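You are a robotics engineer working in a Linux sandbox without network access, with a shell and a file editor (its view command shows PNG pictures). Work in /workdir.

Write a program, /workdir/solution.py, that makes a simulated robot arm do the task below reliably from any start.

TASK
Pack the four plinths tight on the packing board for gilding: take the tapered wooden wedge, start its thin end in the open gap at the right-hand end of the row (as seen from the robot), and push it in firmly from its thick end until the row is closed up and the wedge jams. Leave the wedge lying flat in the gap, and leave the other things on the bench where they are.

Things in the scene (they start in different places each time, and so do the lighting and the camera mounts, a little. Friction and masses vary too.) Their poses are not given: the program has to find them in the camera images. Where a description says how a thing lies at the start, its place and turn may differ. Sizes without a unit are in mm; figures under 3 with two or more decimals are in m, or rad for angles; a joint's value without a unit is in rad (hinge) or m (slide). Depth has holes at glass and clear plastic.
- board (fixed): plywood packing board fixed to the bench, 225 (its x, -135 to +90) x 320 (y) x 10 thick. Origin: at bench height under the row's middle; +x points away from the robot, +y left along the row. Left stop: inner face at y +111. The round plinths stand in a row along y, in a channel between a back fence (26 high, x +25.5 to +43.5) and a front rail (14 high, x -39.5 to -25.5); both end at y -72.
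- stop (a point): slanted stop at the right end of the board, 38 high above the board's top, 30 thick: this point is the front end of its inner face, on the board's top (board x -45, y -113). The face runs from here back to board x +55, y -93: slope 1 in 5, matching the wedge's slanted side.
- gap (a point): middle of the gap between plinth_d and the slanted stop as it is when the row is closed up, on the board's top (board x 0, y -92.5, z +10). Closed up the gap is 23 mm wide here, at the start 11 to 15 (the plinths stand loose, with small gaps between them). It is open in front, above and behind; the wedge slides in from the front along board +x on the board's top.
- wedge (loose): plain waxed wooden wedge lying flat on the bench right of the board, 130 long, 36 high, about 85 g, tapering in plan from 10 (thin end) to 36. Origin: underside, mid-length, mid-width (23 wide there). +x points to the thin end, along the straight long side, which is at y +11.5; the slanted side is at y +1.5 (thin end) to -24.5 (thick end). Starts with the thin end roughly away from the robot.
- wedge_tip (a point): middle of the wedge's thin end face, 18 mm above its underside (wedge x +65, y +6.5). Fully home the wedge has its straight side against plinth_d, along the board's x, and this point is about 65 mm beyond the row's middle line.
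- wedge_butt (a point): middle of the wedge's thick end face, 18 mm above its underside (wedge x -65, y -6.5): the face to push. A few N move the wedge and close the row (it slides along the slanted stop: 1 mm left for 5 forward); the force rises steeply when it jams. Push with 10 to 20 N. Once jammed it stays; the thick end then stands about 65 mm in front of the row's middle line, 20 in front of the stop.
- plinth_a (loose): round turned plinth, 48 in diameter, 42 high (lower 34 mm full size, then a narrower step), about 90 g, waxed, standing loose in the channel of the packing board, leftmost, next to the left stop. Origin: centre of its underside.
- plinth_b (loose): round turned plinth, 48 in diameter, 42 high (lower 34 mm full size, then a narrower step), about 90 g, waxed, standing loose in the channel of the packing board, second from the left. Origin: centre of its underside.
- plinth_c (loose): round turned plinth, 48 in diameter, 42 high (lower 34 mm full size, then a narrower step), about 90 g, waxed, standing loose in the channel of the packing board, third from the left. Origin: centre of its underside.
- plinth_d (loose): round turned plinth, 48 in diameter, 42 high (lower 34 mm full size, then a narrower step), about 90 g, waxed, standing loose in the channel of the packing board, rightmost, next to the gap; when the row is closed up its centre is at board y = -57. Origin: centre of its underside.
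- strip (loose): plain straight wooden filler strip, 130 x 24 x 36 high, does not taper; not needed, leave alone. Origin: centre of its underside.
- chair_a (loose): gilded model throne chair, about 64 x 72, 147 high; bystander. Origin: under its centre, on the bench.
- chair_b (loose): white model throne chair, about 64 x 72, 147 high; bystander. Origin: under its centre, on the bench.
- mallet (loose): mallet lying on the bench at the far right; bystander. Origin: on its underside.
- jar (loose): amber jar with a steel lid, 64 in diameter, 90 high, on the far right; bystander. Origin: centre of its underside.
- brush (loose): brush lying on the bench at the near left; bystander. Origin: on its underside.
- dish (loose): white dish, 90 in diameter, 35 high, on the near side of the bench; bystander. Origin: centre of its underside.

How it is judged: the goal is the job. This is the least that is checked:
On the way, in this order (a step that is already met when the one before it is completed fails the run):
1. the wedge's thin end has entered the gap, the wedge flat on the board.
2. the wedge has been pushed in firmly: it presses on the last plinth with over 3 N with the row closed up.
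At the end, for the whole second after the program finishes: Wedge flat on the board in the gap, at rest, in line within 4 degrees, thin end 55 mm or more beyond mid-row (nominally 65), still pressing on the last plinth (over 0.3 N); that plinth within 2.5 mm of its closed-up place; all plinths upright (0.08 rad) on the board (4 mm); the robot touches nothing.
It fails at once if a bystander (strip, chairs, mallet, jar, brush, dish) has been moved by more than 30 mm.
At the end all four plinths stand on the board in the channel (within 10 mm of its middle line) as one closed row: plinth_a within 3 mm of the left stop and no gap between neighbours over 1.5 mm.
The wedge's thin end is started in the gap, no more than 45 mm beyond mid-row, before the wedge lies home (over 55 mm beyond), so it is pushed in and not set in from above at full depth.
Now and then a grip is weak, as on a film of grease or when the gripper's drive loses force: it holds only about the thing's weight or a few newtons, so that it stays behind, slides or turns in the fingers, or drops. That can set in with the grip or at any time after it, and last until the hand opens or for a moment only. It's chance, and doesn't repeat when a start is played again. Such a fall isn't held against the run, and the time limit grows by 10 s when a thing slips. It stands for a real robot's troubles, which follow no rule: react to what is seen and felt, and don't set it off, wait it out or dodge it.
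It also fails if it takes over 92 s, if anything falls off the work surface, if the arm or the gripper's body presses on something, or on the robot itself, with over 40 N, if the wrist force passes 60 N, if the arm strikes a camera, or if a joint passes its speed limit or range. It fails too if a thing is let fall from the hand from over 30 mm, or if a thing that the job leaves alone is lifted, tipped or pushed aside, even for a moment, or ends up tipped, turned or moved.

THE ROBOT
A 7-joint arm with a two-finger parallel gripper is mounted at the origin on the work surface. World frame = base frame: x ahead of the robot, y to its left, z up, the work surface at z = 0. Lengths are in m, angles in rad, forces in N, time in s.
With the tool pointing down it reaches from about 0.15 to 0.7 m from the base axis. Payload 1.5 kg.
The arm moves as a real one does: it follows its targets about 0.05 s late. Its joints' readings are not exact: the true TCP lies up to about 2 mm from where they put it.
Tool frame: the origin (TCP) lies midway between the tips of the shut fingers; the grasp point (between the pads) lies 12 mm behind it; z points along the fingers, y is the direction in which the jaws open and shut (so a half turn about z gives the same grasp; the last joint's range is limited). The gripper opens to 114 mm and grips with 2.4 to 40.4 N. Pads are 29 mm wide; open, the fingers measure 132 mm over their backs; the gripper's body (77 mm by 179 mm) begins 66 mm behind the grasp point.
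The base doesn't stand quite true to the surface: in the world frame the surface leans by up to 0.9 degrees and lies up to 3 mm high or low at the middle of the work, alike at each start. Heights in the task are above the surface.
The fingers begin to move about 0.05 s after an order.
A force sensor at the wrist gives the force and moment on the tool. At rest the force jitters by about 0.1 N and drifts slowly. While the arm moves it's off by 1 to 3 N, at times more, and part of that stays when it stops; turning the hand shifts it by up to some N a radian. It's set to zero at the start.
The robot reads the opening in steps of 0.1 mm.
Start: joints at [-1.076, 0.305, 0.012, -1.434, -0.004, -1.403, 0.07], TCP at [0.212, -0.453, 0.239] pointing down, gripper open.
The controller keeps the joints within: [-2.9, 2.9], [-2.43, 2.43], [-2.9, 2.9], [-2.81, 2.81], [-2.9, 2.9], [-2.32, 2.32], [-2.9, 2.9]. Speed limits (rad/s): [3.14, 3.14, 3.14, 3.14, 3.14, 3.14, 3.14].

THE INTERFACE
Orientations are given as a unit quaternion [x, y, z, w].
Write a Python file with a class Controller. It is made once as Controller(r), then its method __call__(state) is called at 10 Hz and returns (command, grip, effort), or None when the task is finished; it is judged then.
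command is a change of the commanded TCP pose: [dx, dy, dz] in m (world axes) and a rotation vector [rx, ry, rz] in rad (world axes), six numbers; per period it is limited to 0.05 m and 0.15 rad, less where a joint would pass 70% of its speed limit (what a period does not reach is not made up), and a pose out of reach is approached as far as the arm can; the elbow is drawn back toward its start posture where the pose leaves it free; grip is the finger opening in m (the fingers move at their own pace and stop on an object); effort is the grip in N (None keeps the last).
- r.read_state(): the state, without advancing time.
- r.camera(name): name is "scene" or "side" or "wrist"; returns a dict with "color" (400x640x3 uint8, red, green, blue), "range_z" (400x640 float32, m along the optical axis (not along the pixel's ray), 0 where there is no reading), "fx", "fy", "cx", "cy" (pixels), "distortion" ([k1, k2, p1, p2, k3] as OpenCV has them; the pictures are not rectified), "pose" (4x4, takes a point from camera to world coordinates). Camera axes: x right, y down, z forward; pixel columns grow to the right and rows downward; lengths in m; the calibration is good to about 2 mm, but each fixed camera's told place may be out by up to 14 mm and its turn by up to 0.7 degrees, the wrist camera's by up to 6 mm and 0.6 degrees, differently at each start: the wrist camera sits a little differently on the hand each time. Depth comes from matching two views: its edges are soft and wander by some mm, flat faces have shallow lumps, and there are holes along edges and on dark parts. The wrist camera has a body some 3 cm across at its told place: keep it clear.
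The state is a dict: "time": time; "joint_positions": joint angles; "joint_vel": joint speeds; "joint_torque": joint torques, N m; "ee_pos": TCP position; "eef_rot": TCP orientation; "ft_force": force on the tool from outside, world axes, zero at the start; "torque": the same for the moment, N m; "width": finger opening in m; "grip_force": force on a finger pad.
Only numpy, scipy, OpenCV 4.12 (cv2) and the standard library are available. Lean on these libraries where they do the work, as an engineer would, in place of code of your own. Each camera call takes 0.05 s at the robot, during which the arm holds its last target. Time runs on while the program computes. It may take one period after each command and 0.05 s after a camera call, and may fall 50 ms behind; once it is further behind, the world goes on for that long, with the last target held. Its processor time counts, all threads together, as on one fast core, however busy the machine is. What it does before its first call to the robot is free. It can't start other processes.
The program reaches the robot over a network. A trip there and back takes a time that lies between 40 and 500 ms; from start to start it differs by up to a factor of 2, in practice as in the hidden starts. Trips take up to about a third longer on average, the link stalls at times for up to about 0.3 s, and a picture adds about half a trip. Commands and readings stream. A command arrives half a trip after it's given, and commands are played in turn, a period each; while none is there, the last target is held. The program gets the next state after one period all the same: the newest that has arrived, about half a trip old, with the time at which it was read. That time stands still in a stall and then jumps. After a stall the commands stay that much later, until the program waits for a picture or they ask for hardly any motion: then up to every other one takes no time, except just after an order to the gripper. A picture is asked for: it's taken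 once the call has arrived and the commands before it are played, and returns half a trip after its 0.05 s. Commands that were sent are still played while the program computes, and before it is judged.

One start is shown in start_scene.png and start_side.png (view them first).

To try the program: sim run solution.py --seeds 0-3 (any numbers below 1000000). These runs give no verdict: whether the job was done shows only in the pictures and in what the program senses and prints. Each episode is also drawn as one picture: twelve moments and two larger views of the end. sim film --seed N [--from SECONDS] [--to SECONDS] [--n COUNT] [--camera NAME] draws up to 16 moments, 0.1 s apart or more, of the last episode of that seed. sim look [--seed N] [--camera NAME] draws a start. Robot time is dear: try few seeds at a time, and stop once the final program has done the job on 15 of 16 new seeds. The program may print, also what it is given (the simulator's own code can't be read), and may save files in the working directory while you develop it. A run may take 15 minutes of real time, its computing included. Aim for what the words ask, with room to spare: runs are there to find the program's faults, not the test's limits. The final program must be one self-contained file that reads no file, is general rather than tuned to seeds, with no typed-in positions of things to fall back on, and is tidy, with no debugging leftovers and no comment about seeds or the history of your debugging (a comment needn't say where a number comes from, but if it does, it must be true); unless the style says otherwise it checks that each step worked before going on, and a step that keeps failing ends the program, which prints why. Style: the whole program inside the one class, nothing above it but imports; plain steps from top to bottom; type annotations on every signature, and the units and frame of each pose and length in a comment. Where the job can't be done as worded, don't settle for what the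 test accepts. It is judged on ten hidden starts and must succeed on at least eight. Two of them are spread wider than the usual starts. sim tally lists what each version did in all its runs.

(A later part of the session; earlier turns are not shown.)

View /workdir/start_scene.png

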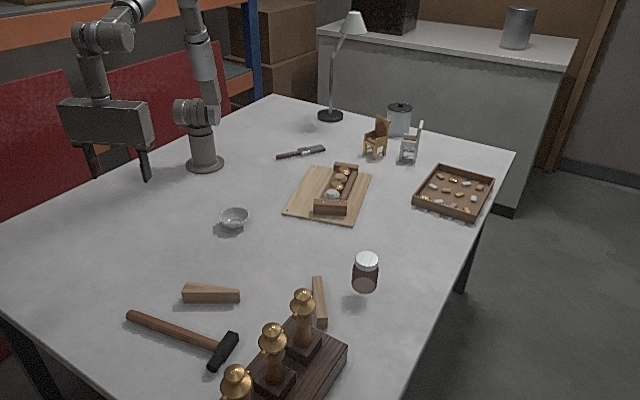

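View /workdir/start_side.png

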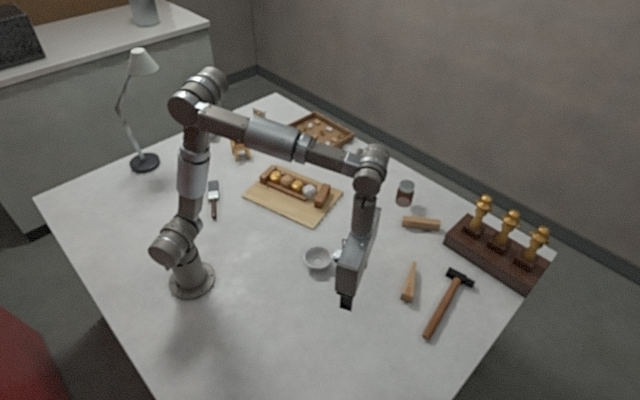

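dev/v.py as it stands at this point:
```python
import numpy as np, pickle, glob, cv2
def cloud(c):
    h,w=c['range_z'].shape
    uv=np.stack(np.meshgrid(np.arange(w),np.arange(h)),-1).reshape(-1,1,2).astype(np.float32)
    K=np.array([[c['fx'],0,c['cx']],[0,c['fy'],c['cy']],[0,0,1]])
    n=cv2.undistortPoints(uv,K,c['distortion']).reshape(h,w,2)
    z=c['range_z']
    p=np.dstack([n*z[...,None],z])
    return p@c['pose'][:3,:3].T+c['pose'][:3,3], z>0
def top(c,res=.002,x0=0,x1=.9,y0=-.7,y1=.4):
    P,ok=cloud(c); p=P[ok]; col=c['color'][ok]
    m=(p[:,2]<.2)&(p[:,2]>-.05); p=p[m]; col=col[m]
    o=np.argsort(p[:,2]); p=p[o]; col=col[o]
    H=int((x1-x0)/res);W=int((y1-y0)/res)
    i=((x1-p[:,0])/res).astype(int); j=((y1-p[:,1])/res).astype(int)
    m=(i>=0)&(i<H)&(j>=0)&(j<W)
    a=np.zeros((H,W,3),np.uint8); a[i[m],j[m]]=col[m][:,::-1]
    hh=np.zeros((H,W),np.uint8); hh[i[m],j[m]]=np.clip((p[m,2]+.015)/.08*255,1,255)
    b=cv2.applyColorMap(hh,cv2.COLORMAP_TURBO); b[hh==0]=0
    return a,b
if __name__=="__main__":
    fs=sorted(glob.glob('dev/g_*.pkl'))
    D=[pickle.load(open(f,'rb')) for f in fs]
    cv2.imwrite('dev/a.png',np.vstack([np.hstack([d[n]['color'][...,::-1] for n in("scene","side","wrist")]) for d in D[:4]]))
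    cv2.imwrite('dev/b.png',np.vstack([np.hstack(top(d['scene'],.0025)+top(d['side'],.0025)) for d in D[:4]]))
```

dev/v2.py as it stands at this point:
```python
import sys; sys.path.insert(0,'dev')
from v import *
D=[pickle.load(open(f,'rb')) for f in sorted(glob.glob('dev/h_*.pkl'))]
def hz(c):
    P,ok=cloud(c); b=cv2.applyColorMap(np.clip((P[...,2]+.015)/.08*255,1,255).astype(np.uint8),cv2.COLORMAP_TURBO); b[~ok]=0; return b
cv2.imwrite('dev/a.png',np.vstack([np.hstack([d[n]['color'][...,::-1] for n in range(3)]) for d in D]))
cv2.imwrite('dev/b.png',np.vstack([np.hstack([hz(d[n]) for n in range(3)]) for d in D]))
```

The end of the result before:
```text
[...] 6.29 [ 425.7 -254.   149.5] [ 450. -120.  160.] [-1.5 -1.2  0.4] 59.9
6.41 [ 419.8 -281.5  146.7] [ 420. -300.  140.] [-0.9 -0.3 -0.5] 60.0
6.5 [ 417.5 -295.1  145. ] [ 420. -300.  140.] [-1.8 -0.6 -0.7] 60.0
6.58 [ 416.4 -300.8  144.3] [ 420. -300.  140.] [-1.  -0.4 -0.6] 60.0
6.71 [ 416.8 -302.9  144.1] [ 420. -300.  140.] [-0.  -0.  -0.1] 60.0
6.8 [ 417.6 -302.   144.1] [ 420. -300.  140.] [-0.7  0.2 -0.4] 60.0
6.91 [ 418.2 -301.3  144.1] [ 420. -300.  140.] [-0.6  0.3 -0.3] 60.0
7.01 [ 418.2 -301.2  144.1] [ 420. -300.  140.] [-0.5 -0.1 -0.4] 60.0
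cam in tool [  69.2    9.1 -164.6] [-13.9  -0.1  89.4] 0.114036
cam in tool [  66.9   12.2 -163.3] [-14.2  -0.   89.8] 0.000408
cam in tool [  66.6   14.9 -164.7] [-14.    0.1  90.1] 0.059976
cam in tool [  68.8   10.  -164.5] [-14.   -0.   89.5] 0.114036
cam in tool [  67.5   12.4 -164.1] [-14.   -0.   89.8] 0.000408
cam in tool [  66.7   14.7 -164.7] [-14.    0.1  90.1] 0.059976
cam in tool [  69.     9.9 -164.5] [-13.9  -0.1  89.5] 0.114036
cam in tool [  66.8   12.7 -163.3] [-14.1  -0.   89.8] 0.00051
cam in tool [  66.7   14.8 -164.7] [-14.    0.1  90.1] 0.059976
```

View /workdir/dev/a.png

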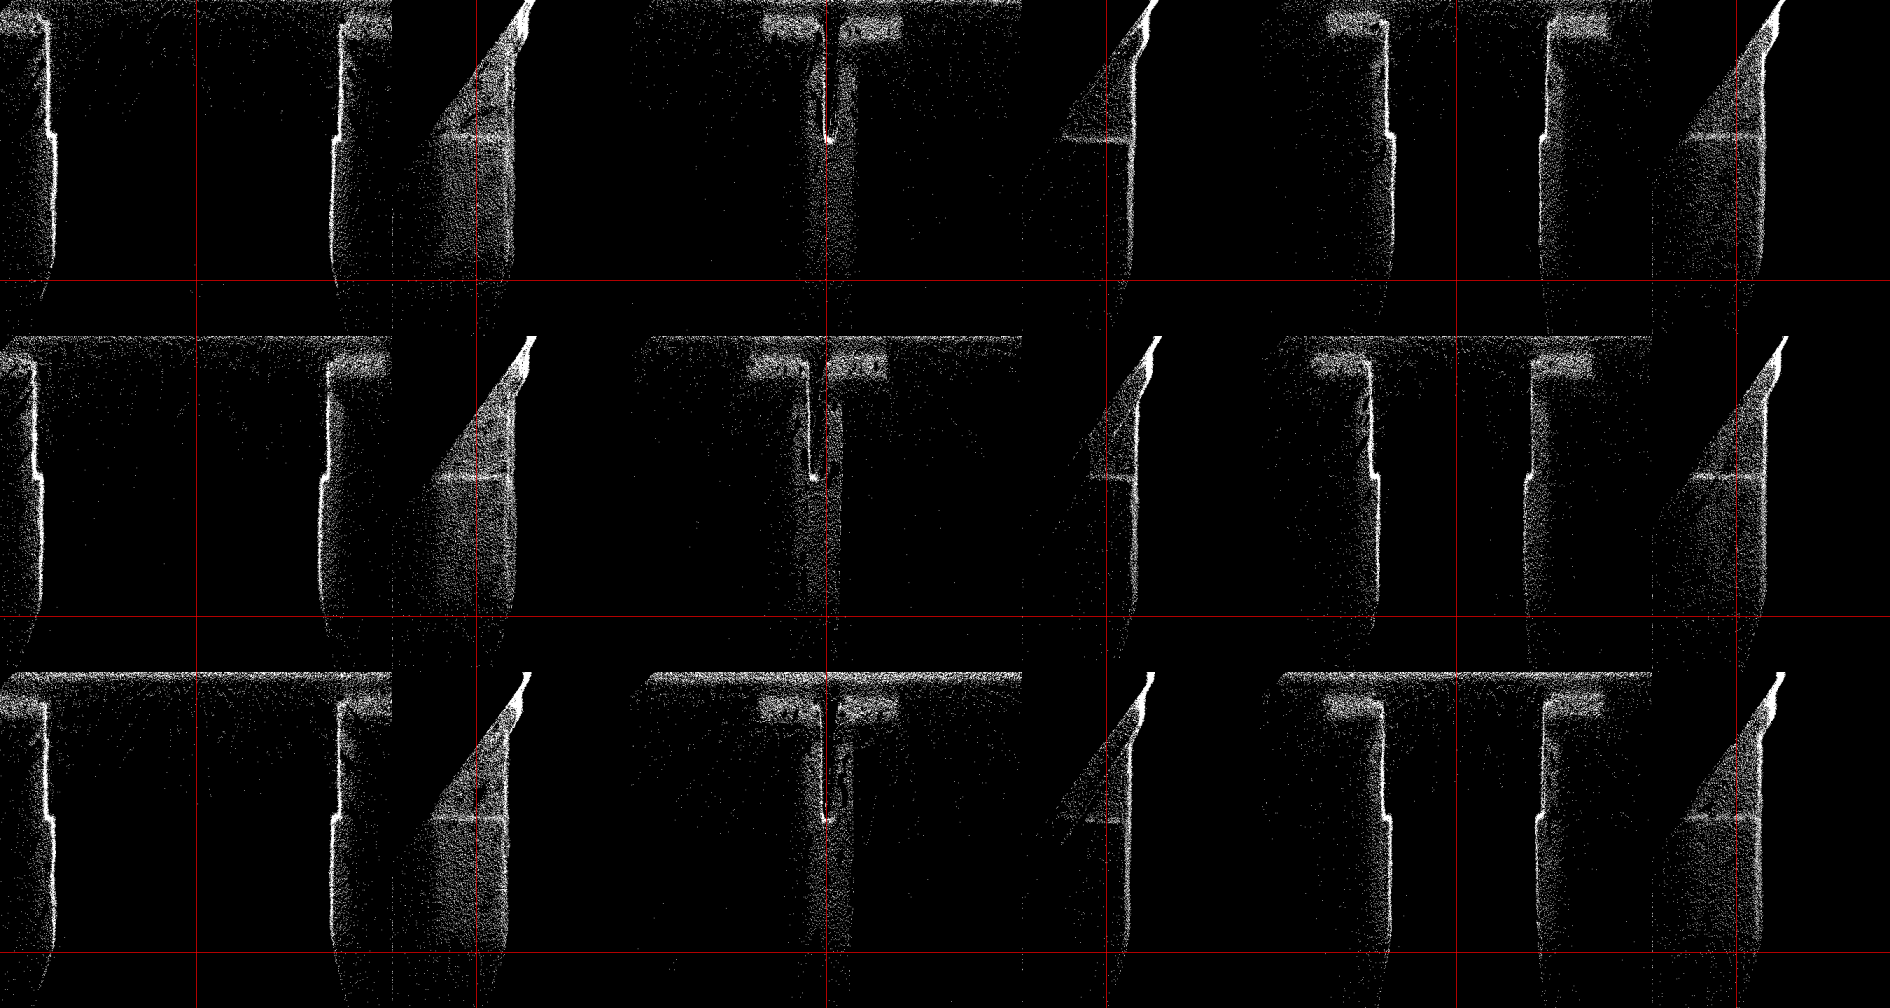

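```bash
cd /workdir; cat > solution.py <<'E'
"""Pack the row of plinths: fetch the wedge, start it in the gap and push it home."""
from types import SimpleNamespace
from typing import Any, Generator

import cv2
import numpy as np
from scipy import ndimage
from scipy.optimize import least_squares
from scipy.spatial import cKDTree
from scipy.spatial.transform import Rotation


class Controller:
    """Lengths are in m, angles in rad, forces in N and times in s.

    A pose is a 4x4 matrix, in the world frame unless its comment names another.
    A height is measured from the bench. Steps are generators that yield one order a period.
    """

    Order = tuple[np.ndarray, float, float]
    Step = Generator[Order, None, Any]

    # Outlines (m, anticlockwise) in the board frame, and the heights of their tops (m).
    PLATE = np.array([[-0.135, -0.160], [0.090, -0.160], [0.090, 0.160], [-0.135, 0.160]])
    STOP = np.array([[-0.0391, -0.1424], [0.0609, -0.1224], [0.055, -0.093], [-0.045, -0.113]])
    ROW = np.array([[-0.0395, -0.081], [0.0435, -0.081], [0.0435, 0.135], [-0.0395, 0.135]])
    PLATE_TOP, STOP_TOP, ROW_TOP = 0.010, 0.048, 0.042
    SLOPE = 0.2  # of the stop's face and of the wedge's slanted side

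    # Outlines (m, anticlockwise) in the wedge frame: the wedge, and it with the fingers on it.
    WEDGE = np.array([[-0.065, -0.0245], [0.065, 0.0015], [0.065, 0.0115], [-0.065, 0.0115]])
    LOAD = np.array([[-0.065, -0.027], [0.0, -0.027], [0.065, 0.0015], [0.065, 0.0115],
                     [0.0, 0.023], [-0.065, 0.023]])
    WEDGE_TOP = 0.036  # m above its underside
    HALF_LENGTH = 0.065  # m from the wedge's origin to either end

    # Places of the wedge's thin end on its way in (m, board x).
    TIP_STAGED, TIP_IN_MOUTH, TIP_STARTED, TIP_HOME = -0.058, -0.025, 0.012, 0.065

    # The map of heights: its corner (m, world x and y), its cell (m) and its size in cells.
    MAP_CORNER, CELL, MAP_CELLS = np.array([-0.05, -0.65]), 0.003, 360

    PERIOD = 0.1  # s
    OPEN = 0.052  # m between the pads, to pass round the wedge
    GRIP = 20.0  # N
    PUSH = 15.0  # N
    FINGER_FRONT = 0.0145  # m from the TCP to the fingers' leading edge, along tool x
    TRIES = 4

    def __init__(self, r: Any) -> None:
        self.robot = r
        self.state = r.read_state()
        self.goal = self.tcp()  # commanded pose of the TCP
        self.opening = 0.114  # m, commanded
        self.mount = np.eye(4)  # wrist camera's told pose in the tool frame
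        self.mount_fix = np.eye(4)  # correction to it, in the tool frame
        self.board = np.eye(4)  # pose of the board
        self.terrain = np.full((self.MAP_CELLS,) * 2, np.nan)  # heights (m), NaN where unseen
        self.steps = self.run()

    def __call__(self, state: dict) -> Order | None:
        self.state = state
        try:
            return next(self.steps, None)
        except RuntimeError as reason:
            print(f"Giving up: {reason}")
            return None

    # ------------------------------------------------------------------ the job

    def run(self) -> Step:
        self.calibrate_wrist_camera()
        self.board = self.match_board(self.picture("scene"))
        for _ in range(self.TRIES):
            wedge = yield from self.survey()
            if not self.is_started(wedge):
                wedge = yield from self.pick(wedge)
                if wedge is None:
                    continue
                wedge = yield from self.carry(wedge)
                if wedge is None:
                    continue
                wedge = yield from self.start_in_gap(wedge)
                if wedge is None:
                    continue
            if (yield from self.drive_home(wedge)):
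                print("Done: the wedge is jammed and the row is closed.")
                return
        raise RuntimeError(f"the wedge is not home after {self.TRIES} tries")

    def survey(self) -> Step:
        """Look down on the board and the bench to its right; return the wedge's pose."""
        self.opening = self.OPEN
        if self.goal[2, 3] < 0.1:
            yield from self.move(self.raised(self.goal, 0.07))
        for x, y in ((-0.03, -0.18), (-0.15, -0.28), (0.05, -0.28)):  # m, board frame
            yield from self.move(self.board @ self.hand(x, y, 0.30), speed=0.35)
            yield from self.trim()
            view = self.picture("wrist")
            if np.isnan(self.terrain).all():
                self.board = self.match_board(view)
                if not self.refine_board(view):
                    raise RuntimeError("the board is not to be seen")
            self.remember(view)
            wedge = self.fit_wedge(view, self.match_wedge(view), coverage=0.6)
            if wedge is not None:
                return wedge
        raise RuntimeError("no wedge is to be seen lying flat")

    def pick(self, wedge: np.ndarray) -> Step:
        """Grip the wedge near its centre of mass; return its pose, or None on failure."""
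        grasp = self.hand(-0.018, -0.0018, 0.018, yaw=np.arctan(self.SLOPE) / 2)  # wedge frame
        yield from self.move(self.raised(wedge @ grasp, 0.10), speed=0.3)
        yield from self.trim()
        view = self.picture("wrist")
        self.remember(view)
        wedge = self.fit_wedge(view, wedge, coverage=0.6)
        if wedge is None:
            return self.setback("the wedge is not where it was seen from above")
        yield from self.move(self.raised(wedge @ grasp, 0.035))
        if not (yield from self.move(wedge @ grasp, speed=0.06, limit=8.0)):
            return self.setback("the fingers met something on the way down")
        yield from self.settle()
        yield from self.set_fingers(0.0)
        if not self.is_holding():
            yield from self.set_fingers(self.OPEN)
            return self.setback("the fingers did not close on the wedge")
        return wedge

    def carry(self, wedge: np.ndarray) -> Step:
        """Bring the wedge in front of the gap; return its pose there, or None if it slipped."""
        grasp = np.linalg.inv(wedge) @ self.goal  # TCP in the wedge frame
        for leg, stop in enumerate(self.plan_route(wedge)):
            arrived = yield from self.move(stop @ grasp, speed=0.15, limit=8.0, holding=True)
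            if leg == 0 and arrived:
                wedge = yield from self.check_load(grasp)
                arrived = wedge is not None
                if arrived:
                    grasp = np.linalg.inv(wedge) @ self.tcp()
            if not arrived:
                yield from self.put_down(grasp)
                return self.setback("the wedge slipped or met something on the way")
        wedge = yield from self.check_load(grasp, near_board=True)
        if wedge is None:
            yield from self.put_down(grasp)
            return self.setback("the wedge has moved in the fingers")
        return wedge

    def start_in_gap(self, wedge: np.ndarray) -> Step:
        """Slide the thin end in and let go; return the wedge's pose, or None on failure."""
        grasp = np.linalg.inv(wedge) @ self.tcp()  # TCP in the wedge frame
        height = self.on_board(wedge)[2, 3]  # m, of the wedge's underside
        skim = self.PLATE_TOP + 0.002  # m, likewise
        for tip, z, speed in ((self.TIP_IN_MOUTH, height, 0.06), (self.TIP_IN_MOUTH, skim, 0.05),
                              (self.TIP_STARTED, skim, 0.03)):
            if not (yield from self.move(self.in_lane(tip, z) @ grasp, speed, 8.0, holding=True)):
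                break
        yield from self.put_down(grasp)
        expected = self.tcp() @ np.linalg.inv(grasp)
        yield from self.move(self.raised(self.goal, 0.045))
        self.opening = 0.0
        yield from self.move(self.raised(self.pusher(expected, 0.012), 0.05))
        yield from self.settle()
        wedge = self.fit_wedge(self.picture("wrist"), expected, coverage=0.35)
        if wedge is None or not self.is_started(wedge):
            return self.setback("the thin end is not in the gap")
        return wedge

    def drive_home(self, wedge: np.ndarray) -> Step:
        """Push on the thick end with the shut fingers, withdraw, and return whether it is home."""
        self.opening = 0.0
        behind = self.pusher(wedge, 0.010)
        yield from self.move(self.raised(behind, 0.045))
        yield from self.set_fingers(0.0)
        if not (yield from self.move(behind, speed=0.06, limit=8.0)):
            return self.setback("the fingers met something behind the wedge")
        yield from self.settle()
        force = yield from self.push(self.TIP_HOME - self.tip(wedge) + 0.010)
        yield from self.move(self.goal @ self.pose(-0.015, 0, 0), speed=0.05)
        yield from self.move(self.board @ self.hand(-0.05, -0.095, 0.11))
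        yield from self.settle()
        view = self.picture("wrist")
        self.refine_board(view)
        wedge = self.fit_wedge(view, self.in_lane(self.TIP_HOME, self.PLATE_TOP, 0.0), 0.35)
        if wedge is None:
            return self.setback("the wedge is not to be seen at full depth")
        tip, yaw = self.tip(wedge), self.yaw(self.on_board(wedge))
        print(f"Pushed with {force:.1f} N; the thin end is {tip * 1e3:.1f} mm beyond mid-row, "
              f"{np.degrees(yaw):.1f} degrees off line.")
        if force < 10.0 or not 0.058 < tip < 0.075 or abs(yaw) > 0.05:
            return self.setback("the wedge is not jammed in its place")
        return True

    def push(self, distance: float) -> Step:
        """Advance along the stop's face until the wedge jams, about `distance` (m) on.

        Return the force (N) that was reached.
        """
        ahead = self.board[:3, 0]
        along = ahead + self.SLOPE * self.board[:3, 1]
        rest = yield from self.resting_force()
        start = self.state["ee_pos"]
        sent = 0.0  # m, board x
        while sent < distance + 0.025:
            force = (rest - self.state["ft_force"]) @ ahead
            if force > self.PUSH - 2:
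                break
            gone = (self.state["ee_pos"] - start) @ ahead
            pace = 0.0015 if sent < distance - 0.006 and force < 7 else 0.0004
            step = np.clip(gone + 0.010 - sent, 0.0, pace)
            sent += step
            yield self.order(self.shifted(self.goal, step * along))
        return (rest - (yield from self.resting_force(8))) @ ahead

    def check_load(self, grasp: np.ndarray, near_board: bool = False) -> Step:
        """Return the held wedge's pose, or None if it has left `grasp` (TCP in the wedge frame)."""
        yield from self.settle()
        view = self.picture("wrist")
        if near_board:
            self.refine_board(view)
        wedge = self.fit_wedge(view, view.tcp @ np.linalg.inv(grasp), coverage=0.4)
        if wedge is None or not self.is_holding():
            return None
        in_hand = np.linalg.inv(view.tcp) @ wedge  # wedge in the tool frame
        slip = grasp @ in_hand  # wedge in the frame in which it was expected
        if abs(slip[2, 3]) > 0.006 or abs(slip[0, 3]) > 0.010 or slip[2, 2] < np.cos(0.15):
            return None
        return self.tcp() @ in_hand

    def put_down(self, grasp: np.ndarray) -> Step:
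        """Lower the wedge, held with the TCP at `grasp` (wedge frame), onto what is below; let go."""
        yield from self.settle()
        if self.is_holding():
            wedge = self.on_board(self.tcp() @ np.linalg.inv(grasp))
            over_plate = self.outside(self.PLATE, wedge[:2, 3]) < 0.02
            drop = wedge[2, 3] - (self.PLATE_TOP if over_plate else 0.0)  # m
            yield from self.move(self.raised(self.goal, -drop), speed=0.025, limit=4.0)
            yield from self.settle()
        yield from self.set_fingers(self.OPEN)

    def setback(self, reason: str) -> None:
        print(f"At {self.state['time']:.1f} s {reason}.")

    # ------------------------------------------------------------------ places

    def in_lane(self, tip: float, height: float, play: float = 0.002) -> np.ndarray:
        """Pose of the wedge lined up with the gap, `play` (m) clear of the stop's face.

        Its thin end is at `tip` (m, board x) and its underside at `height` (m).
        """
        x = tip - self.HALF_LENGTH
        return self.board @ self.pose(x, -0.0925 + self.SLOPE * x + play, height)

    def pusher(self, wedge: np.ndarray, clearance: float) -> np.ndarray:
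        """Pose of the TCP `clearance` (m) behind the thick end, leaning so that the tips lead."""
        butt = self.on_board(wedge) @ [-self.HALF_LENGTH, -0.0065, 0, 1]  # m, board frame
        back = self.FINGER_FRONT + clearance
        upright = self.hand(butt[0] - back, butt[1] - self.SLOPE * clearance, self.PLATE_TOP + 0.010)
        return self.board @ upright @ self.pose(0, 0, 0, pitch=0.08)

    def tip(self, wedge: np.ndarray) -> float:
        """How far the thin end is beyond mid-row (m, board x)."""
        return (self.on_board(wedge) @ [self.HALF_LENGTH, 0.0065, 0, 1])[0]

    def is_started(self, wedge: np.ndarray) -> bool:
        """Whether the wedge lies flat on the board with its thin end in the gap."""
        tip = self.tip(wedge)
        error = np.linalg.inv(self.in_lane(tip, self.PLATE_TOP)) @ wedge
        return (tip > -0.012 and abs(error[1, 3]) < 0.010 and abs(error[2, 3]) < 0.004
                and abs(self.yaw(error)) < 0.15)

    def plan_route(self, wedge: np.ndarray) -> list[np.ndarray]:
        """Poses of the wedge from lift-off to the front of the gap, as low as the bench allows."""
        start = self.on_board(wedge)
        x, y, yaw = start[0, 3], start[1, 3], self.yaw(start)
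        end = self.on_board(self.in_lane(self.TIP_STAGED, 0.0))[:2, 3]
        routes = [[(x, y, yaw), *via, (*end, 0.0)]  # x (m), y (m), yaw in the board frame
                  for via in ([], [(end[0], y, 0.0)], [(end[0], -0.19, 0.0)])]
        cells = self.local(self.board, self.map_points())  # m, board frame
        heights = np.nan_to_num(self.terrain.ravel(), nan=self.WEDGE_TOP)
        obstacle = ((heights > self.PLATE_TOP + 0.005) & (np.abs(cells - end).max(axis=1) < 0.45)
                    & (self.outside(self.WEDGE, self.local(start, cells)) > 0.012))
        tree = cKDTree(cells[obstacle])

        def tallest(route: list[tuple]) -> float:
            top = self.PLATE_TOP
            for a, b in zip(route, route[1:]):
                for px, py, turn in np.linspace(a, b, 15):
                    near = tree.query_ball_point((px, py), 0.085)
                    spots = self.local(self.pose(px, py, 0, turn), tree.data[near])
                    swept = self.outside(self.LOAD, spots) < 0.008
                    top = heights[obstacle][near][swept].max(initial=top)
            return top

        tops = [tallest(route) for route in routes]
        best = int(np.argmin(np.array(tops) + 0.002 * np.arange(len(routes))))
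        height = max(tops[best], start[2, 3]) + 0.010  # m, of the wedge's underside
        return [self.board @ self.pose(px, py, height, turn) for px, py, turn in routes[best]]

    # ------------------------------------------------------------------ motion

    def order(self, goal: np.ndarray) -> Order:
        """The order that takes the commanded TCP pose to `goal`."""
        change = self.difference(self.goal, goal)
        self.goal = goal
        return change, self.opening, self.GRIP

    def move(self, goal: np.ndarray, speed: float = 0.2, limit: float = np.inf,
             holding: bool = False) -> Step:
        """Move the TCP smoothly to `goal`, at up to `speed` (m/s); return whether it got there.

        It stops when the force changes by `limit` (N) or, if `holding`, when the wedge is lost.
        """
        start, rest = self.goal, self.state["ft_force"]
        change = self.difference(start, goal)
        length, angle = np.linalg.norm(change[:3]), np.linalg.norm(change[3:])
        duration = max(np.pi / 2 * max(length / speed, angle / 1.0), 3.5 * np.sqrt(length))
        for phase in np.linspace(0, np.pi, int(duration / self.PERIOD) + 3)[1:]:
            pressed = np.linalg.norm(self.state["ft_force"] - rest) > limit
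            if pressed or (holding and not self.is_holding()):
                if pressed:
                    yield self.order(self.tcp())
                return False
            part = change * (1 - np.cos(phase)) / 2
            between = self.shifted(start, part[:3])
            between[:3, :3] = Rotation.from_rotvec(part[3:]).as_matrix() @ start[:3, :3]
            yield self.order(between)
        return True

    def settle(self) -> Step:
        """Wait until the commands are played and the arm is at rest."""
        track = []  # (time, TCP position) of each fresh reading
        for _ in range(25):
            yield self.order(self.goal)
            if not track or self.state["time"] > track[-1][0]:
                track.append((self.state["time"], self.state["ee_pos"]))
            recent = np.array([position for _, position in track[-3:]])
            if len(track) >= 4 and np.ptp(recent, axis=0).max() < 0.0006:
                return

    def trim(self) -> Step:
        """Come to rest, then take out what is left between the commanded and the read pose."""
        yield from self.settle()
        goal, self.goal = self.goal, self.tcp()
        if np.linalg.norm(goal[:3, 3] - self.goal[:3, 3]) > 0.002:
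            yield from self.move(goal)
        else:
            self.goal = goal

    def set_fingers(self, opening: float) -> Step:
        """Order an opening (m) and wait until the fingers reach it or stop on something."""
        self.opening = opening
        before = self.state
        for count in range(20):
            width = self.state["width"]
            stopped = self.state["time"] > before["time"] and abs(width - before["width"]) < 0.0003
            if abs(width - opening) < 0.002 or (count > 7 and stopped):
                return
            before = self.state
            yield self.order(self.goal)

    def resting_force(self, periods: int = 3) -> Step:
        """Stand still and return the mean of the last force readings (N, world axes)."""
        readings = []
        for _ in range(periods):
            yield self.order(self.goal)
            readings.append(self.state["ft_force"])
        return np.mean(readings[-3:], axis=0)

    def is_holding(self) -> bool:
        return 0.018 < self.state["width"] < 0.038

    def tcp(self) -> np.ndarray:
        """Pose of the TCP as last read."""
        pose = self.pose(*self.state["ee_pos"])
        pose[:3, :3] = Rotation.from_quat(self.state["eef_rot"]).as_matrix()
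        return pose

    # ------------------------------------------------------------------ vision

    def calibrate_wrist_camera(self) -> None:
        """Find the camera's sideways error on the hand: the open pads lie either side of the TCP."""
        shot = self.robot.camera("wrist")
        self.state = self.robot.read_state()
        self.mount = np.linalg.inv(self.tcp()) @ shot["pose"]
        x, y, z = self.cloud(shot, self.mount).reshape(-1, 3).T  # m, tool frame
        pads = (np.abs(x) < 0.008) & (np.abs(z + 0.028) < 0.014) & (np.abs(np.abs(y) - 0.057) < 0.012)
        left, right = y[pads & (y > 0)], y[pads & (y < 0)]
        if min(len(left), len(right)) < 50:
            raise RuntimeError("the wrist camera does not see the fingers")
        self.mount_fix = self.pose(0, -(np.median(left) + np.median(right)) / 2, 0)

    def picture(self, name: str) -> SimpleNamespace:
        """Take a picture; return its points (m, world), their heights (m) and the bench's plane."""
        shot = self.robot.camera(name)
        self.state = self.robot.read_state()
        camera, tcp = shot["pose"], self.tcp()
        if name == "wrist":
            tcp = camera @ np.linalg.inv(self.mount)
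            camera = tcp @ self.mount_fix @ self.mount
        points = self.cloud(shot, camera)
        sample = points[::6, ::6].reshape(-1, 3)
        sample = sample[(np.abs(sample[:, 2]) < 0.04) & (np.abs(sample[:, :2] - [0.45, -0.1]) < 0.4).all(axis=1)]
        if len(sample) < 100:
            raise RuntimeError(f"the {name} camera does not see the bench")
        bench = self.fit_plane(sample, 0.002 if name == "wrist" else 0.005, lowest=True)
        return SimpleNamespace(points=points, heights=self.above(bench, points), bench=bench,
                               eye=camera[:3, 3], tcp=tcp)

    @staticmethod
    def cloud(shot: dict, camera: np.ndarray) -> np.ndarray:
        """A point (m) for each pixel, in the frame in which the `camera` pose is given."""
        holes = shot["range_z"] <= 0
        nearest = ndimage.distance_transform_edt(holes, return_distances=False, return_indices=True)
        depth = cv2.medianBlur(shot["range_z"][tuple(nearest)], 3)
        matrix = np.array([[shot["fx"], 0, shot["cx"]], [0, shot["fy"], shot["cy"]], [0, 0, 1]])
        rays, _ = cv2.initInverseRectificationMap(
            matrix, shot["distortion"], None, np.eye(3), depth.shape[::-1], cv2.CV_32FC2)
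        return cv2.transform(np.dstack([rays * depth[..., None], depth]), camera[:3])

    @staticmethod
    def fit_plane(points: np.ndarray, band: float, lowest: bool = False) -> np.ndarray:
        """The plane z = a x + b y + c within `band` (m) of most points; if `lowest`, few lie below."""
        design = np.c_[points[:, :2], np.ones(len(points))]
        triples = np.random.default_rng(0).integers(len(points), size=(150, 3))
        planes = (np.linalg.pinv(design[triples]) @ points[triples, 2:])[..., 0]
        errors = points[:, 2] - planes @ design.T
        scores = (np.abs(errors) < band).sum(axis=1) - 5 * lowest * (errors < -2.5 * band).sum(axis=1)
        plane = planes[np.argmax(scores)]
        for _ in range(3):
            close = np.abs(points[:, 2] - design @ plane) < band
            plane = np.linalg.lstsq(design[close], points[close, 2], rcond=None)[0]
        return plane

    def height_map(self, view: SimpleNamespace) -> np.ndarray:
        """Heights (m) on the map's grid, rows along world y; NaN where unseen or behind the hand."""
        tall = cv2.dilate(np.uint8(view.heights > 0.10), np.ones((9, 9), np.uint8)) > 0
        cells = np.rint((view.points[..., :2] - self.MAP_CORNER) / self.CELL).astype(int)
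        use = ~tall & (view.heights > -0.02) & ((cells >= 0) & (cells < self.MAP_CELLS)).all(axis=2)
        index = cells[use] @ [1, self.MAP_CELLS]
        count, total = (np.bincount(index, weights, self.MAP_CELLS ** 2).reshape(self.terrain.shape)
                        for weights in (None, view.heights[use]))
        distance, nearest = ndimage.distance_transform_edt(count == 0, return_indices=True)
        return np.where(distance <= 3, (total / np.maximum(count, 1))[tuple(nearest)], np.nan)

    def map_points(self) -> np.ndarray:
        """The middle of each map cell (m, world x and y)."""
        return self.MAP_CORNER + self.CELL * np.indices(self.terrain.shape)[::-1].reshape(2, -1).T

    def remember(self, view: SimpleNamespace) -> None:
        heights = self.height_map(view)
        self.terrain = np.where(np.isnan(heights), self.terrain, heights)

    def match(self, image: np.ndarray, shapes: list[tuple[np.ndarray, float]],
              yaws: np.ndarray) -> np.ndarray:
        """Where on the map `image` the filled (outline, value) shapes fit best: x, y (m, world), yaw."""
        low, high = shapes[0][0].min(axis=0) - 0.009, shapes[0][0].max(axis=0) + 0.009
        grid = np.stack(np.meshgrid(*(np.arange(a, b, self.CELL) for a, b in zip(low, high))), axis=2)
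        template = np.zeros(grid.shape[:2], np.float32)
        for outline, value in shapes:
            template[self.outside(outline, grid) < 0] = value
        found = []
        for yaw in yaws:
            turn = cv2.getRotationMatrix2D((self.MAP_CELLS / 2,) * 2, np.degrees(yaw), 1.0)
            turned = cv2.warpAffine(np.float32(image), turn, image.shape)
            cost, _, corner, _ = cv2.minMaxLoc(cv2.matchTemplate(turned, template, cv2.TM_SQDIFF))
            origin = cv2.invertAffineTransform(turn) @ [*(corner - low / self.CELL), 1]
            found.append((cost, *(self.MAP_CORNER + self.CELL * origin), yaw))
        return np.array(min(found)[1:])

    def match_board(self, view: SimpleNamespace) -> np.ndarray:
        """Rough pose of the board."""
        shapes = [(self.PLATE, self.PLATE_TOP), (self.ROW, self.ROW_TOP), (self.STOP, self.STOP_TOP)]
        place = self.match(np.nan_to_num(self.height_map(view)), shapes, np.radians(np.arange(-60, 61, 3)))
        return self.on_plane(view.bench, place)

    def match_wedge(self, view: SimpleNamespace) -> np.ndarray:
        """Rough pose of the thing most like the wedge, the board's own parts apart."""
        heights = self.height_map(view)
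        cells = self.local(self.board, self.map_points()).reshape(*heights.shape, 2)
        loose = (self.outside(self.ROW, cells) > 0.002) & (self.outside(self.STOP, cells) > 0.002)
        tops = (heights > 0.024) & (heights < 0.065) & loose
        place = self.match(tops, [(self.WEDGE, 1.0)], np.radians(np.arange(-180, 180, 5)))
        return self.on_plane(view.bench, place)

    def refine_board(self, view: SimpleNamespace) -> bool:
        """Fit the board to the edges of its plate and its stop; return whether they were seen."""
        parts = [(outline, self.edges(view, view.bench + [0, 0, top], depth))
                 for outline, top, depth in ((self.PLATE, self.PLATE_TOP, 0.005),
                                             (self.STOP, self.STOP_TOP, 0.008))]
        place, coverage = self.fit_outlines(parts, self.board)
        if coverage > 0.15:
            self.board = self.on_plane(view.bench, place)
        return coverage > 0.15

    def fit_wedge(self, view: SimpleNamespace, guess: np.ndarray, coverage: float) -> np.ndarray | None:
        """Pose of the wedge near `guess`, or None if less than `coverage` of its outline is seen."""
        points = view.points[(view.heights > 0.022) & (view.heights < self.on_board(guess)[2, 3] + 0.06)]
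        points = points[self.outside(self.WEDGE, self.local(guess, points[:, :2])) < -0.003]
        if len(points) < 100:
            return None
        top = self.fit_plane(points[::1 + len(points) // 2000], 0.0015)
        if np.linalg.norm(top[:2]) > 0.45:
            return None
        start = guess @ self.pose(0, 0, self.WEDGE_TOP)
        place, seen = self.fit_outlines([(self.WEDGE, self.edges(view, top, 0.007))], start)
        if seen < coverage:
            return None
        return self.on_plane(top, place) @ self.pose(0, 0, -self.WEDGE_TOP)

    def edges(self, view: SimpleNamespace, top: np.ndarray, depth: float) -> np.ndarray:
        """Points (m, world x and y) where faces in the plane `top` fall away by over `depth` (m)."""
        rise = np.float32(self.above(top, view.points))
        brink = ((rise > -depth) & (cv2.erode(rise, np.ones((3, 3), np.uint8)) <= -depth)
                 & (cv2.dilate(rise, np.ones((7, 7), np.uint8)) < 0.005))
        eye_rise = self.above(top, view.eye)
        reach = (eye_rise + depth / 2) / (eye_rise - rise[brink])
        return (view.eye + (view.points[brink] - view.eye) * reach[:, None])[:, :2]

    def fit_outlines(self, parts: list[tuple[np.ndarray, np.ndarray]],
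                     guess: np.ndarray) -> tuple[np.ndarray, float]:
        """Fit one body's (outline, edge points) pairs, starting from the pose `guess`.

        Return x, y (m, world) and yaw, and the share of the outlines that has edge points on it.
        """
        def errors(fit: np.ndarray, pairs: list[tuple[np.ndarray, np.ndarray]]) -> list[np.ndarray]:
            body = self.pose(fit[0], fit[1], 0, fit[2])
            return [self.outside(outline, self.local(body, points)) - fit[3] for outline, points in pairs]

        fit = np.array([guess[0, 3], guess[1, 3], self.yaw(guess), 0.0])  # last: swelling by blur (m)
        for gate in (0.012, 0.006, 0.003):
            near = [(outline, points[np.abs(error) < gate])
                    for (outline, points), error in zip(parts, errors(fit, parts))]
            if sum(len(points) for _, points in near) < 40:
                return fit[:3], 0.0
            fit = least_squares(lambda f: np.concatenate([*errors(f, near), np.full(20, f[3])]), fit,
                                loss="cauchy", f_scale=gate / 4, x_scale=[1, 1, 10, 1], max_nfev=15).x
        seen = []
        for outline, points in parts:
            marks = np.concatenate([np.linspace(a, b, int(np.linalg.norm(b - a) / 0.002))
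                                    for a, b in zip(outline, np.roll(outline, -1, axis=0))])
            tree = cKDTree(self.local(self.pose(fit[0], fit[1], 0, fit[2]), points))
            seen.extend(tree.query(marks)[0] < 0.0025)
        return fit[:3], float(np.mean(seen))

    # ------------------------------------------------------------------ geometry

    @staticmethod
    def pose(x: float, y: float, z: float, yaw: float = 0.0, pitch: float = 0.0,
             roll: float = 0.0) -> np.ndarray:
        pose = np.eye(4)
        pose[:3, :3] = Rotation.from_euler("ZYX", [yaw, pitch, roll]).as_matrix()
        pose[:3, 3] = x, y, z
        return pose

    def hand(self, x: float, y: float, z: float, yaw: float = 0.0) -> np.ndarray:
        """Pose of the TCP pointing down, in the frame in which x, y, z (m) and yaw are given."""
        return self.pose(x, y, z, yaw, roll=np.pi)

    def on_plane(self, plane: np.ndarray, place: np.ndarray) -> np.ndarray:
        """Pose of a thing that lies on `plane` at `place`: x, y (m, world) and yaw."""
        x, y, yaw = place
        uphill = plane[:2] @ [np.cos(yaw), np.sin(yaw)]
        sideways = plane[:2] @ [-np.sin(yaw), np.cos(yaw)]
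        return self.pose(x, y, plane @ [x, y, 1], yaw, -np.arctan(uphill), np.arctan(sideways))

    def on_board(self, pose: np.ndarray) -> np.ndarray:
        """A world pose in the board frame."""
        return np.linalg.inv(self.board) @ pose

    def shifted(self, pose: np.ndarray, offset: np.ndarray) -> np.ndarray:
        """The pose moved by `offset` (m, world axes)."""
        return self.pose(*offset) @ pose

    def raised(self, pose: np.ndarray, height: float) -> np.ndarray:
        """The pose moved up by `height` (m)."""
        return self.pose(0, 0, height) @ pose

    @staticmethod
    def yaw(pose: np.ndarray) -> float:
        return float(np.arctan2(pose[1, 0], pose[0, 0]))

    @staticmethod
    def difference(start: np.ndarray, end: np.ndarray) -> np.ndarray:
        """Shift (m) and rotation vector from one pose to another, in world axes."""
        turn = Rotation.from_matrix(end[:3, :3] @ start[:3, :3].T)
        return np.r_[end[:3, 3] - start[:3, 3], turn.as_rotvec()]

    @staticmethod
    def local(pose: np.ndarray, points: np.ndarray) -> np.ndarray:
        """Plan points (m) in the frame of a nearly level pose."""
        return (points - pose[:2, 3]) @ pose[:2, :2]

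    @staticmethod
    def above(plane: np.ndarray, points: np.ndarray) -> np.ndarray:
        """Height (m) of points over the plane z = a x + b y + c."""
        return points @ [-plane[0], -plane[1], 1] - plane[2]

    @staticmethod
    def outside(outline: np.ndarray, points: np.ndarray) -> np.ndarray:
        """How far (m) plan points lie beyond the sides of a convex outline; negative inside."""
        sides = np.roll(outline, -1, axis=0) - outline
        normals = sides[:, ::-1] * [1, -1] / np.linalg.norm(sides, axis=1, keepdims=True)
        return (points @ normals.T - (outline * normals).sum(axis=1)).max(axis=-1)
E
cat > dev/off.py <<'E'
import sys,time,pickle,glob; sys.path.insert(0,'.')
import numpy as np, cv2
from solution import Controller
np.set_printoptions(precision=2,suppress=True,linewidth=200)
G=[pickle.load(open(f,'rb')) for f in sorted(glob.glob('dev/g_*.pkl'))]
class Fake:
    def __init__(s,d): s.d=d
    def read_state(s): return s.d['state']
    def camera(s,n): return s.d[n]
def P(c,T): return np.r_[T[:3,3]*1e3,np.degrees(c.yaw(T)),np.degrees(T[2,:2])]
def draw(im,c,shot,T,poly,z,col):
    p=(np.linalg.inv(shot['pose'])@T@np.c_[poly,np.full(len(poly),z),np.ones(len(poly))].T)[:3].T.copy()
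    K=np.array([[shot['fx'],0,shot['cx']],[0,shot['fy'],shot['cy']],[0,0,1]])
    uv=cv2.projectPoints(p,np.zeros(3),np.zeros(3),K,shot['distortion'])[0]
    cv2.polylines(im,[np.int32(np.clip(uv,-1e4,1e4)*16)],True,col,1,cv2.LINE_AA,4)
if __name__=="__main__":
  ims=[]
  for d in G:
    c=Controller(Fake(d)); t=time.process_time(); c.calibrate_wrist_camera(); t1=time.process_time(); v=c.picture('scene'); t2=time.process_time(); b=c.match_board(v)
    print(c.mount_fix[1,3]*1e3,P(c,b),t1-t,t2-t1,time.process_time()-t2)
    im=d['scene']['color'][...,::-1].copy(); draw(im,c,d['scene'],b,c.PLATE,.01,(0,255,0)); ims.append(im)
  for f in sorted(glob.glob('dev/h_*.pkl')):
    d=pickle.load(open(f,'rb')); fk=Fake(dict(G[0])); c=Controller(fk); c.calibrate_wrist_camera(); c.mount_fix=np.eye(4)
    fo=c.fit_outlines
    def fo2(*a):
        r=fo(*a); print('   cov',r[1]); return r
    c.fit_outlines=fo2
    for n in range(3):
        fk.d['wrist']=d[n]; v=c.picture('wrist'); t=time.process_time()
        if n==0: c.board=c.match_board(v); print('rough',P(c,c.board))
        c.refine_board(v); print('board',P(c,c.board),time.process_time()-t); t=time.process_time()
        c.remember(v); g=c.match_wedge(v); w=c.fit_wedge(v,g,.6); print('wedge',P(c,g),w is not None and P(c,w),time.process_time()-t)
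        im=d[n]['color'][...,::-1].copy(); draw(im,c,d[n],c.board,c.PLATE,.01,(0,255,0)); draw(im,c,d[n],c.board,c.STOP,.048,(0,255,0))
        if w is not None:
            draw(im,c,d[n],w,c.WEDGE,.036,(0,0,255)); t=time.process_time(); print([P(c,c.on_board(p))[:4] for p in c.plan_route(w)],time.process_time()-t)
        ims.append(im)
  cv2.imwrite('dev/a.png',np.vstack([np.hstack(ims[i:i+3]) for i in range(0,len(ims),3)]))
E
OPENBLAS_NUM_THREADS=1 python3 dev/off.py
```

View /workdir/dev/a.png

```text
-2.982422709465027 [552.43 -44.07  17.51 -18.    -0.08   0.56] 0.06137628000000006 0.05870467199999996 0.151480363
3.0754711478948593 [554.04  -6.13  -4.12  18.     0.67   0.22] 0.05758907499999999 0.05829869100000007 0.14528488699999986
-1.2682341039180756 [676.02 -48.18 -11.67   3.     0.66  -0.27] 0.053221824999999834 0.05319069399999998 0.149200663
-2.0740777254104614 [636.24 -39.45   2.22 -15.     0.34   0.8 ] 0.053074575999999984 0.053842802999999995 0.149755643
-1.4329031109809875 [617.42  52.56   5.44 -15.     0.03   0.02] 0.05403484999999986 0.05580620000000014 0.1610315499999999
-2.673894166946411 [618.84  82.59  -1.17  -6.     0.18  -0.25] 0.05660251000000005 0.05725111599999999 0.152357533
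rough [551.02 -44.56   0.73 -15.     0.07   0.35]
   cov 0.7589285714285714
board [546.16 -50.82   0.68 -16.53   0.06   0.35] 0.203291981
   cov 0.9025974025974026
wedge [ 450.32 -305.36   -0.99   10.      0.21    0.28] [ 449.36 -301.34   -1.09   10.63    0.05    2.11] 0.3171466450000002
[array([ -21.51, -267.71,   40.64,   27.17]), array([-123.  , -190.  ,   40.64,    0.  ]), array([-123.  , -115.1 ,   40.64,    0.  ])] 0.0403720729999999
   cov 0.6071428571428571
board [547.16 -51.37   0.12 -16.38   0.07   0.34] 0.026577772
   cov 0.9805194805194806
wedge [ 450.84 -308.31   -1.53   10.      0.22    0.27] [ 450.83 -303.08   -1.59   10.68    0.11    1.79] 0.3268890729999998
[array([ -21.43, -268.66,   35.25,   27.06]), array([-123.  , -190.  ,   35.25,   -0.  ]), array([-123.  , -115.1 ,   35.25,   -0.  ])] 0.04216241399999987
   cov 0.13690476190476192
board [547.16 -51.37   0.12 -16.38   0.07   0.34] 0.03470542599999993
   cov 0.9675324675324676
wedge [ 450.32 -305.36   -0.07   10.      0.25    0.34] [ 450.28 -303.8    -0.01   10.21    0.22    0.72] 0.31971525000000023
[array([ -21.75, -269.5 ,   34.46,   26.59]), array([-123.  , -190.  ,   34.46,   -0.  ]), array([-123.  , -115.1 ,   34.46,   -0.  ])] 0.047687187000000186
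rough [546.24  -6.93  -3.05  15.     0.12  -0.06]
   cov 0.8065476190476191
board [545.51 -12.97  -3.05  15.76   0.12  -0.06] 0.25280304700000045
   cov 0.948051948051948
wedge [ 609.66 -293.89   -2.77   55.      0.05   -0.12] [ 605.21 -289.64   -2.78   53.32   -0.22    2.08] 0.395387253
[array([ -17.67, -282.49,   20.  ,   37.56]), array([-123.  , -282.49,   20.  ,    0.  ]), array([-123. , -115.1,   20. ,    0. ])] 0.0553572830000002
   cov 0.65625
board [546.31 -14.09  -2.7   15.63   0.13  -0.07] 0.04381699600000033
   cov 0.7792207792207793
wedge [ 606.22 -298.81   -2.41   55.      0.06   -0.13] [ 605.35 -292.67   -2.18   53.85    0.1     0.89] 0.3969373900000006
[array([ -18.19, -284.19,   31.19,   38.22]), array([-123.  , -284.19,   31.19,    0.  ]), array([-123.  , -115.1 ,   31.19,    0.  ])] 0.05475417199999999
   cov 0.11904761904761904
board [546.31 -14.09  -2.7   15.63   0.13  -0.07] 0.036167751999999886
   cov 0.5844155844155844
wedge [ 441.12 -621.76   -2.57 -170.     -0.16   -0.01] False 0.4119523100000002
rough [636.16 -57.24  -4.08 -12.     0.39  -0.35]
   cov 0.5461309523809523
board [634.11 -62.03  -4.06 -14.06   0.4   -0.34] 0.24246978200000058
   cov 0.8896103896103896
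wedge [ 486.75 -298.36   -3.1    30.      0.05   -0.52] [ 486.11 -295.31   -3.1    32.12   -0.4     1.82] 0.388310905
[array([ -86.87, -262.26,   20.  ,   46.19]), array([-123. , -115.1,   20. ,    0. ])] 0.05420315400000053
   cov 0.46279761904761907
board [634.8  -62.13  -3.67 -14.37   0.39  -0.34] 0.040562949999999987
   cov 0.987012987012987
wedge [ 488.25 -300.96   -2.65   30.      0.04   -0.52] [ 487.19 -295.04   -2.66   32.08   -0.21    0.73] 0.402230576
[array([ -85.19, -262.26,   20.  ,   46.45]), array([-123. , -115.1,   20. ,    0. ])] 0.05288138000000053
   cov 0.02976190476190476
board [634.8  -62.13  -3.67 -14.37   0.39  -0.34] 0.033205847999999705
   cov 0.987012987012987
wedge [ 489.34 -296.86   -3.38   30.      0.1    -0.48] [ 488.68 -294.88   -3.36   32.07   -0.09    0.5 ] 0.3060766700000004
[array([ -83.79, -261.73,   20.  ,   46.43]), array([-123. , -115.1,   20. ,    0. ])] 0.03778780999999931
```

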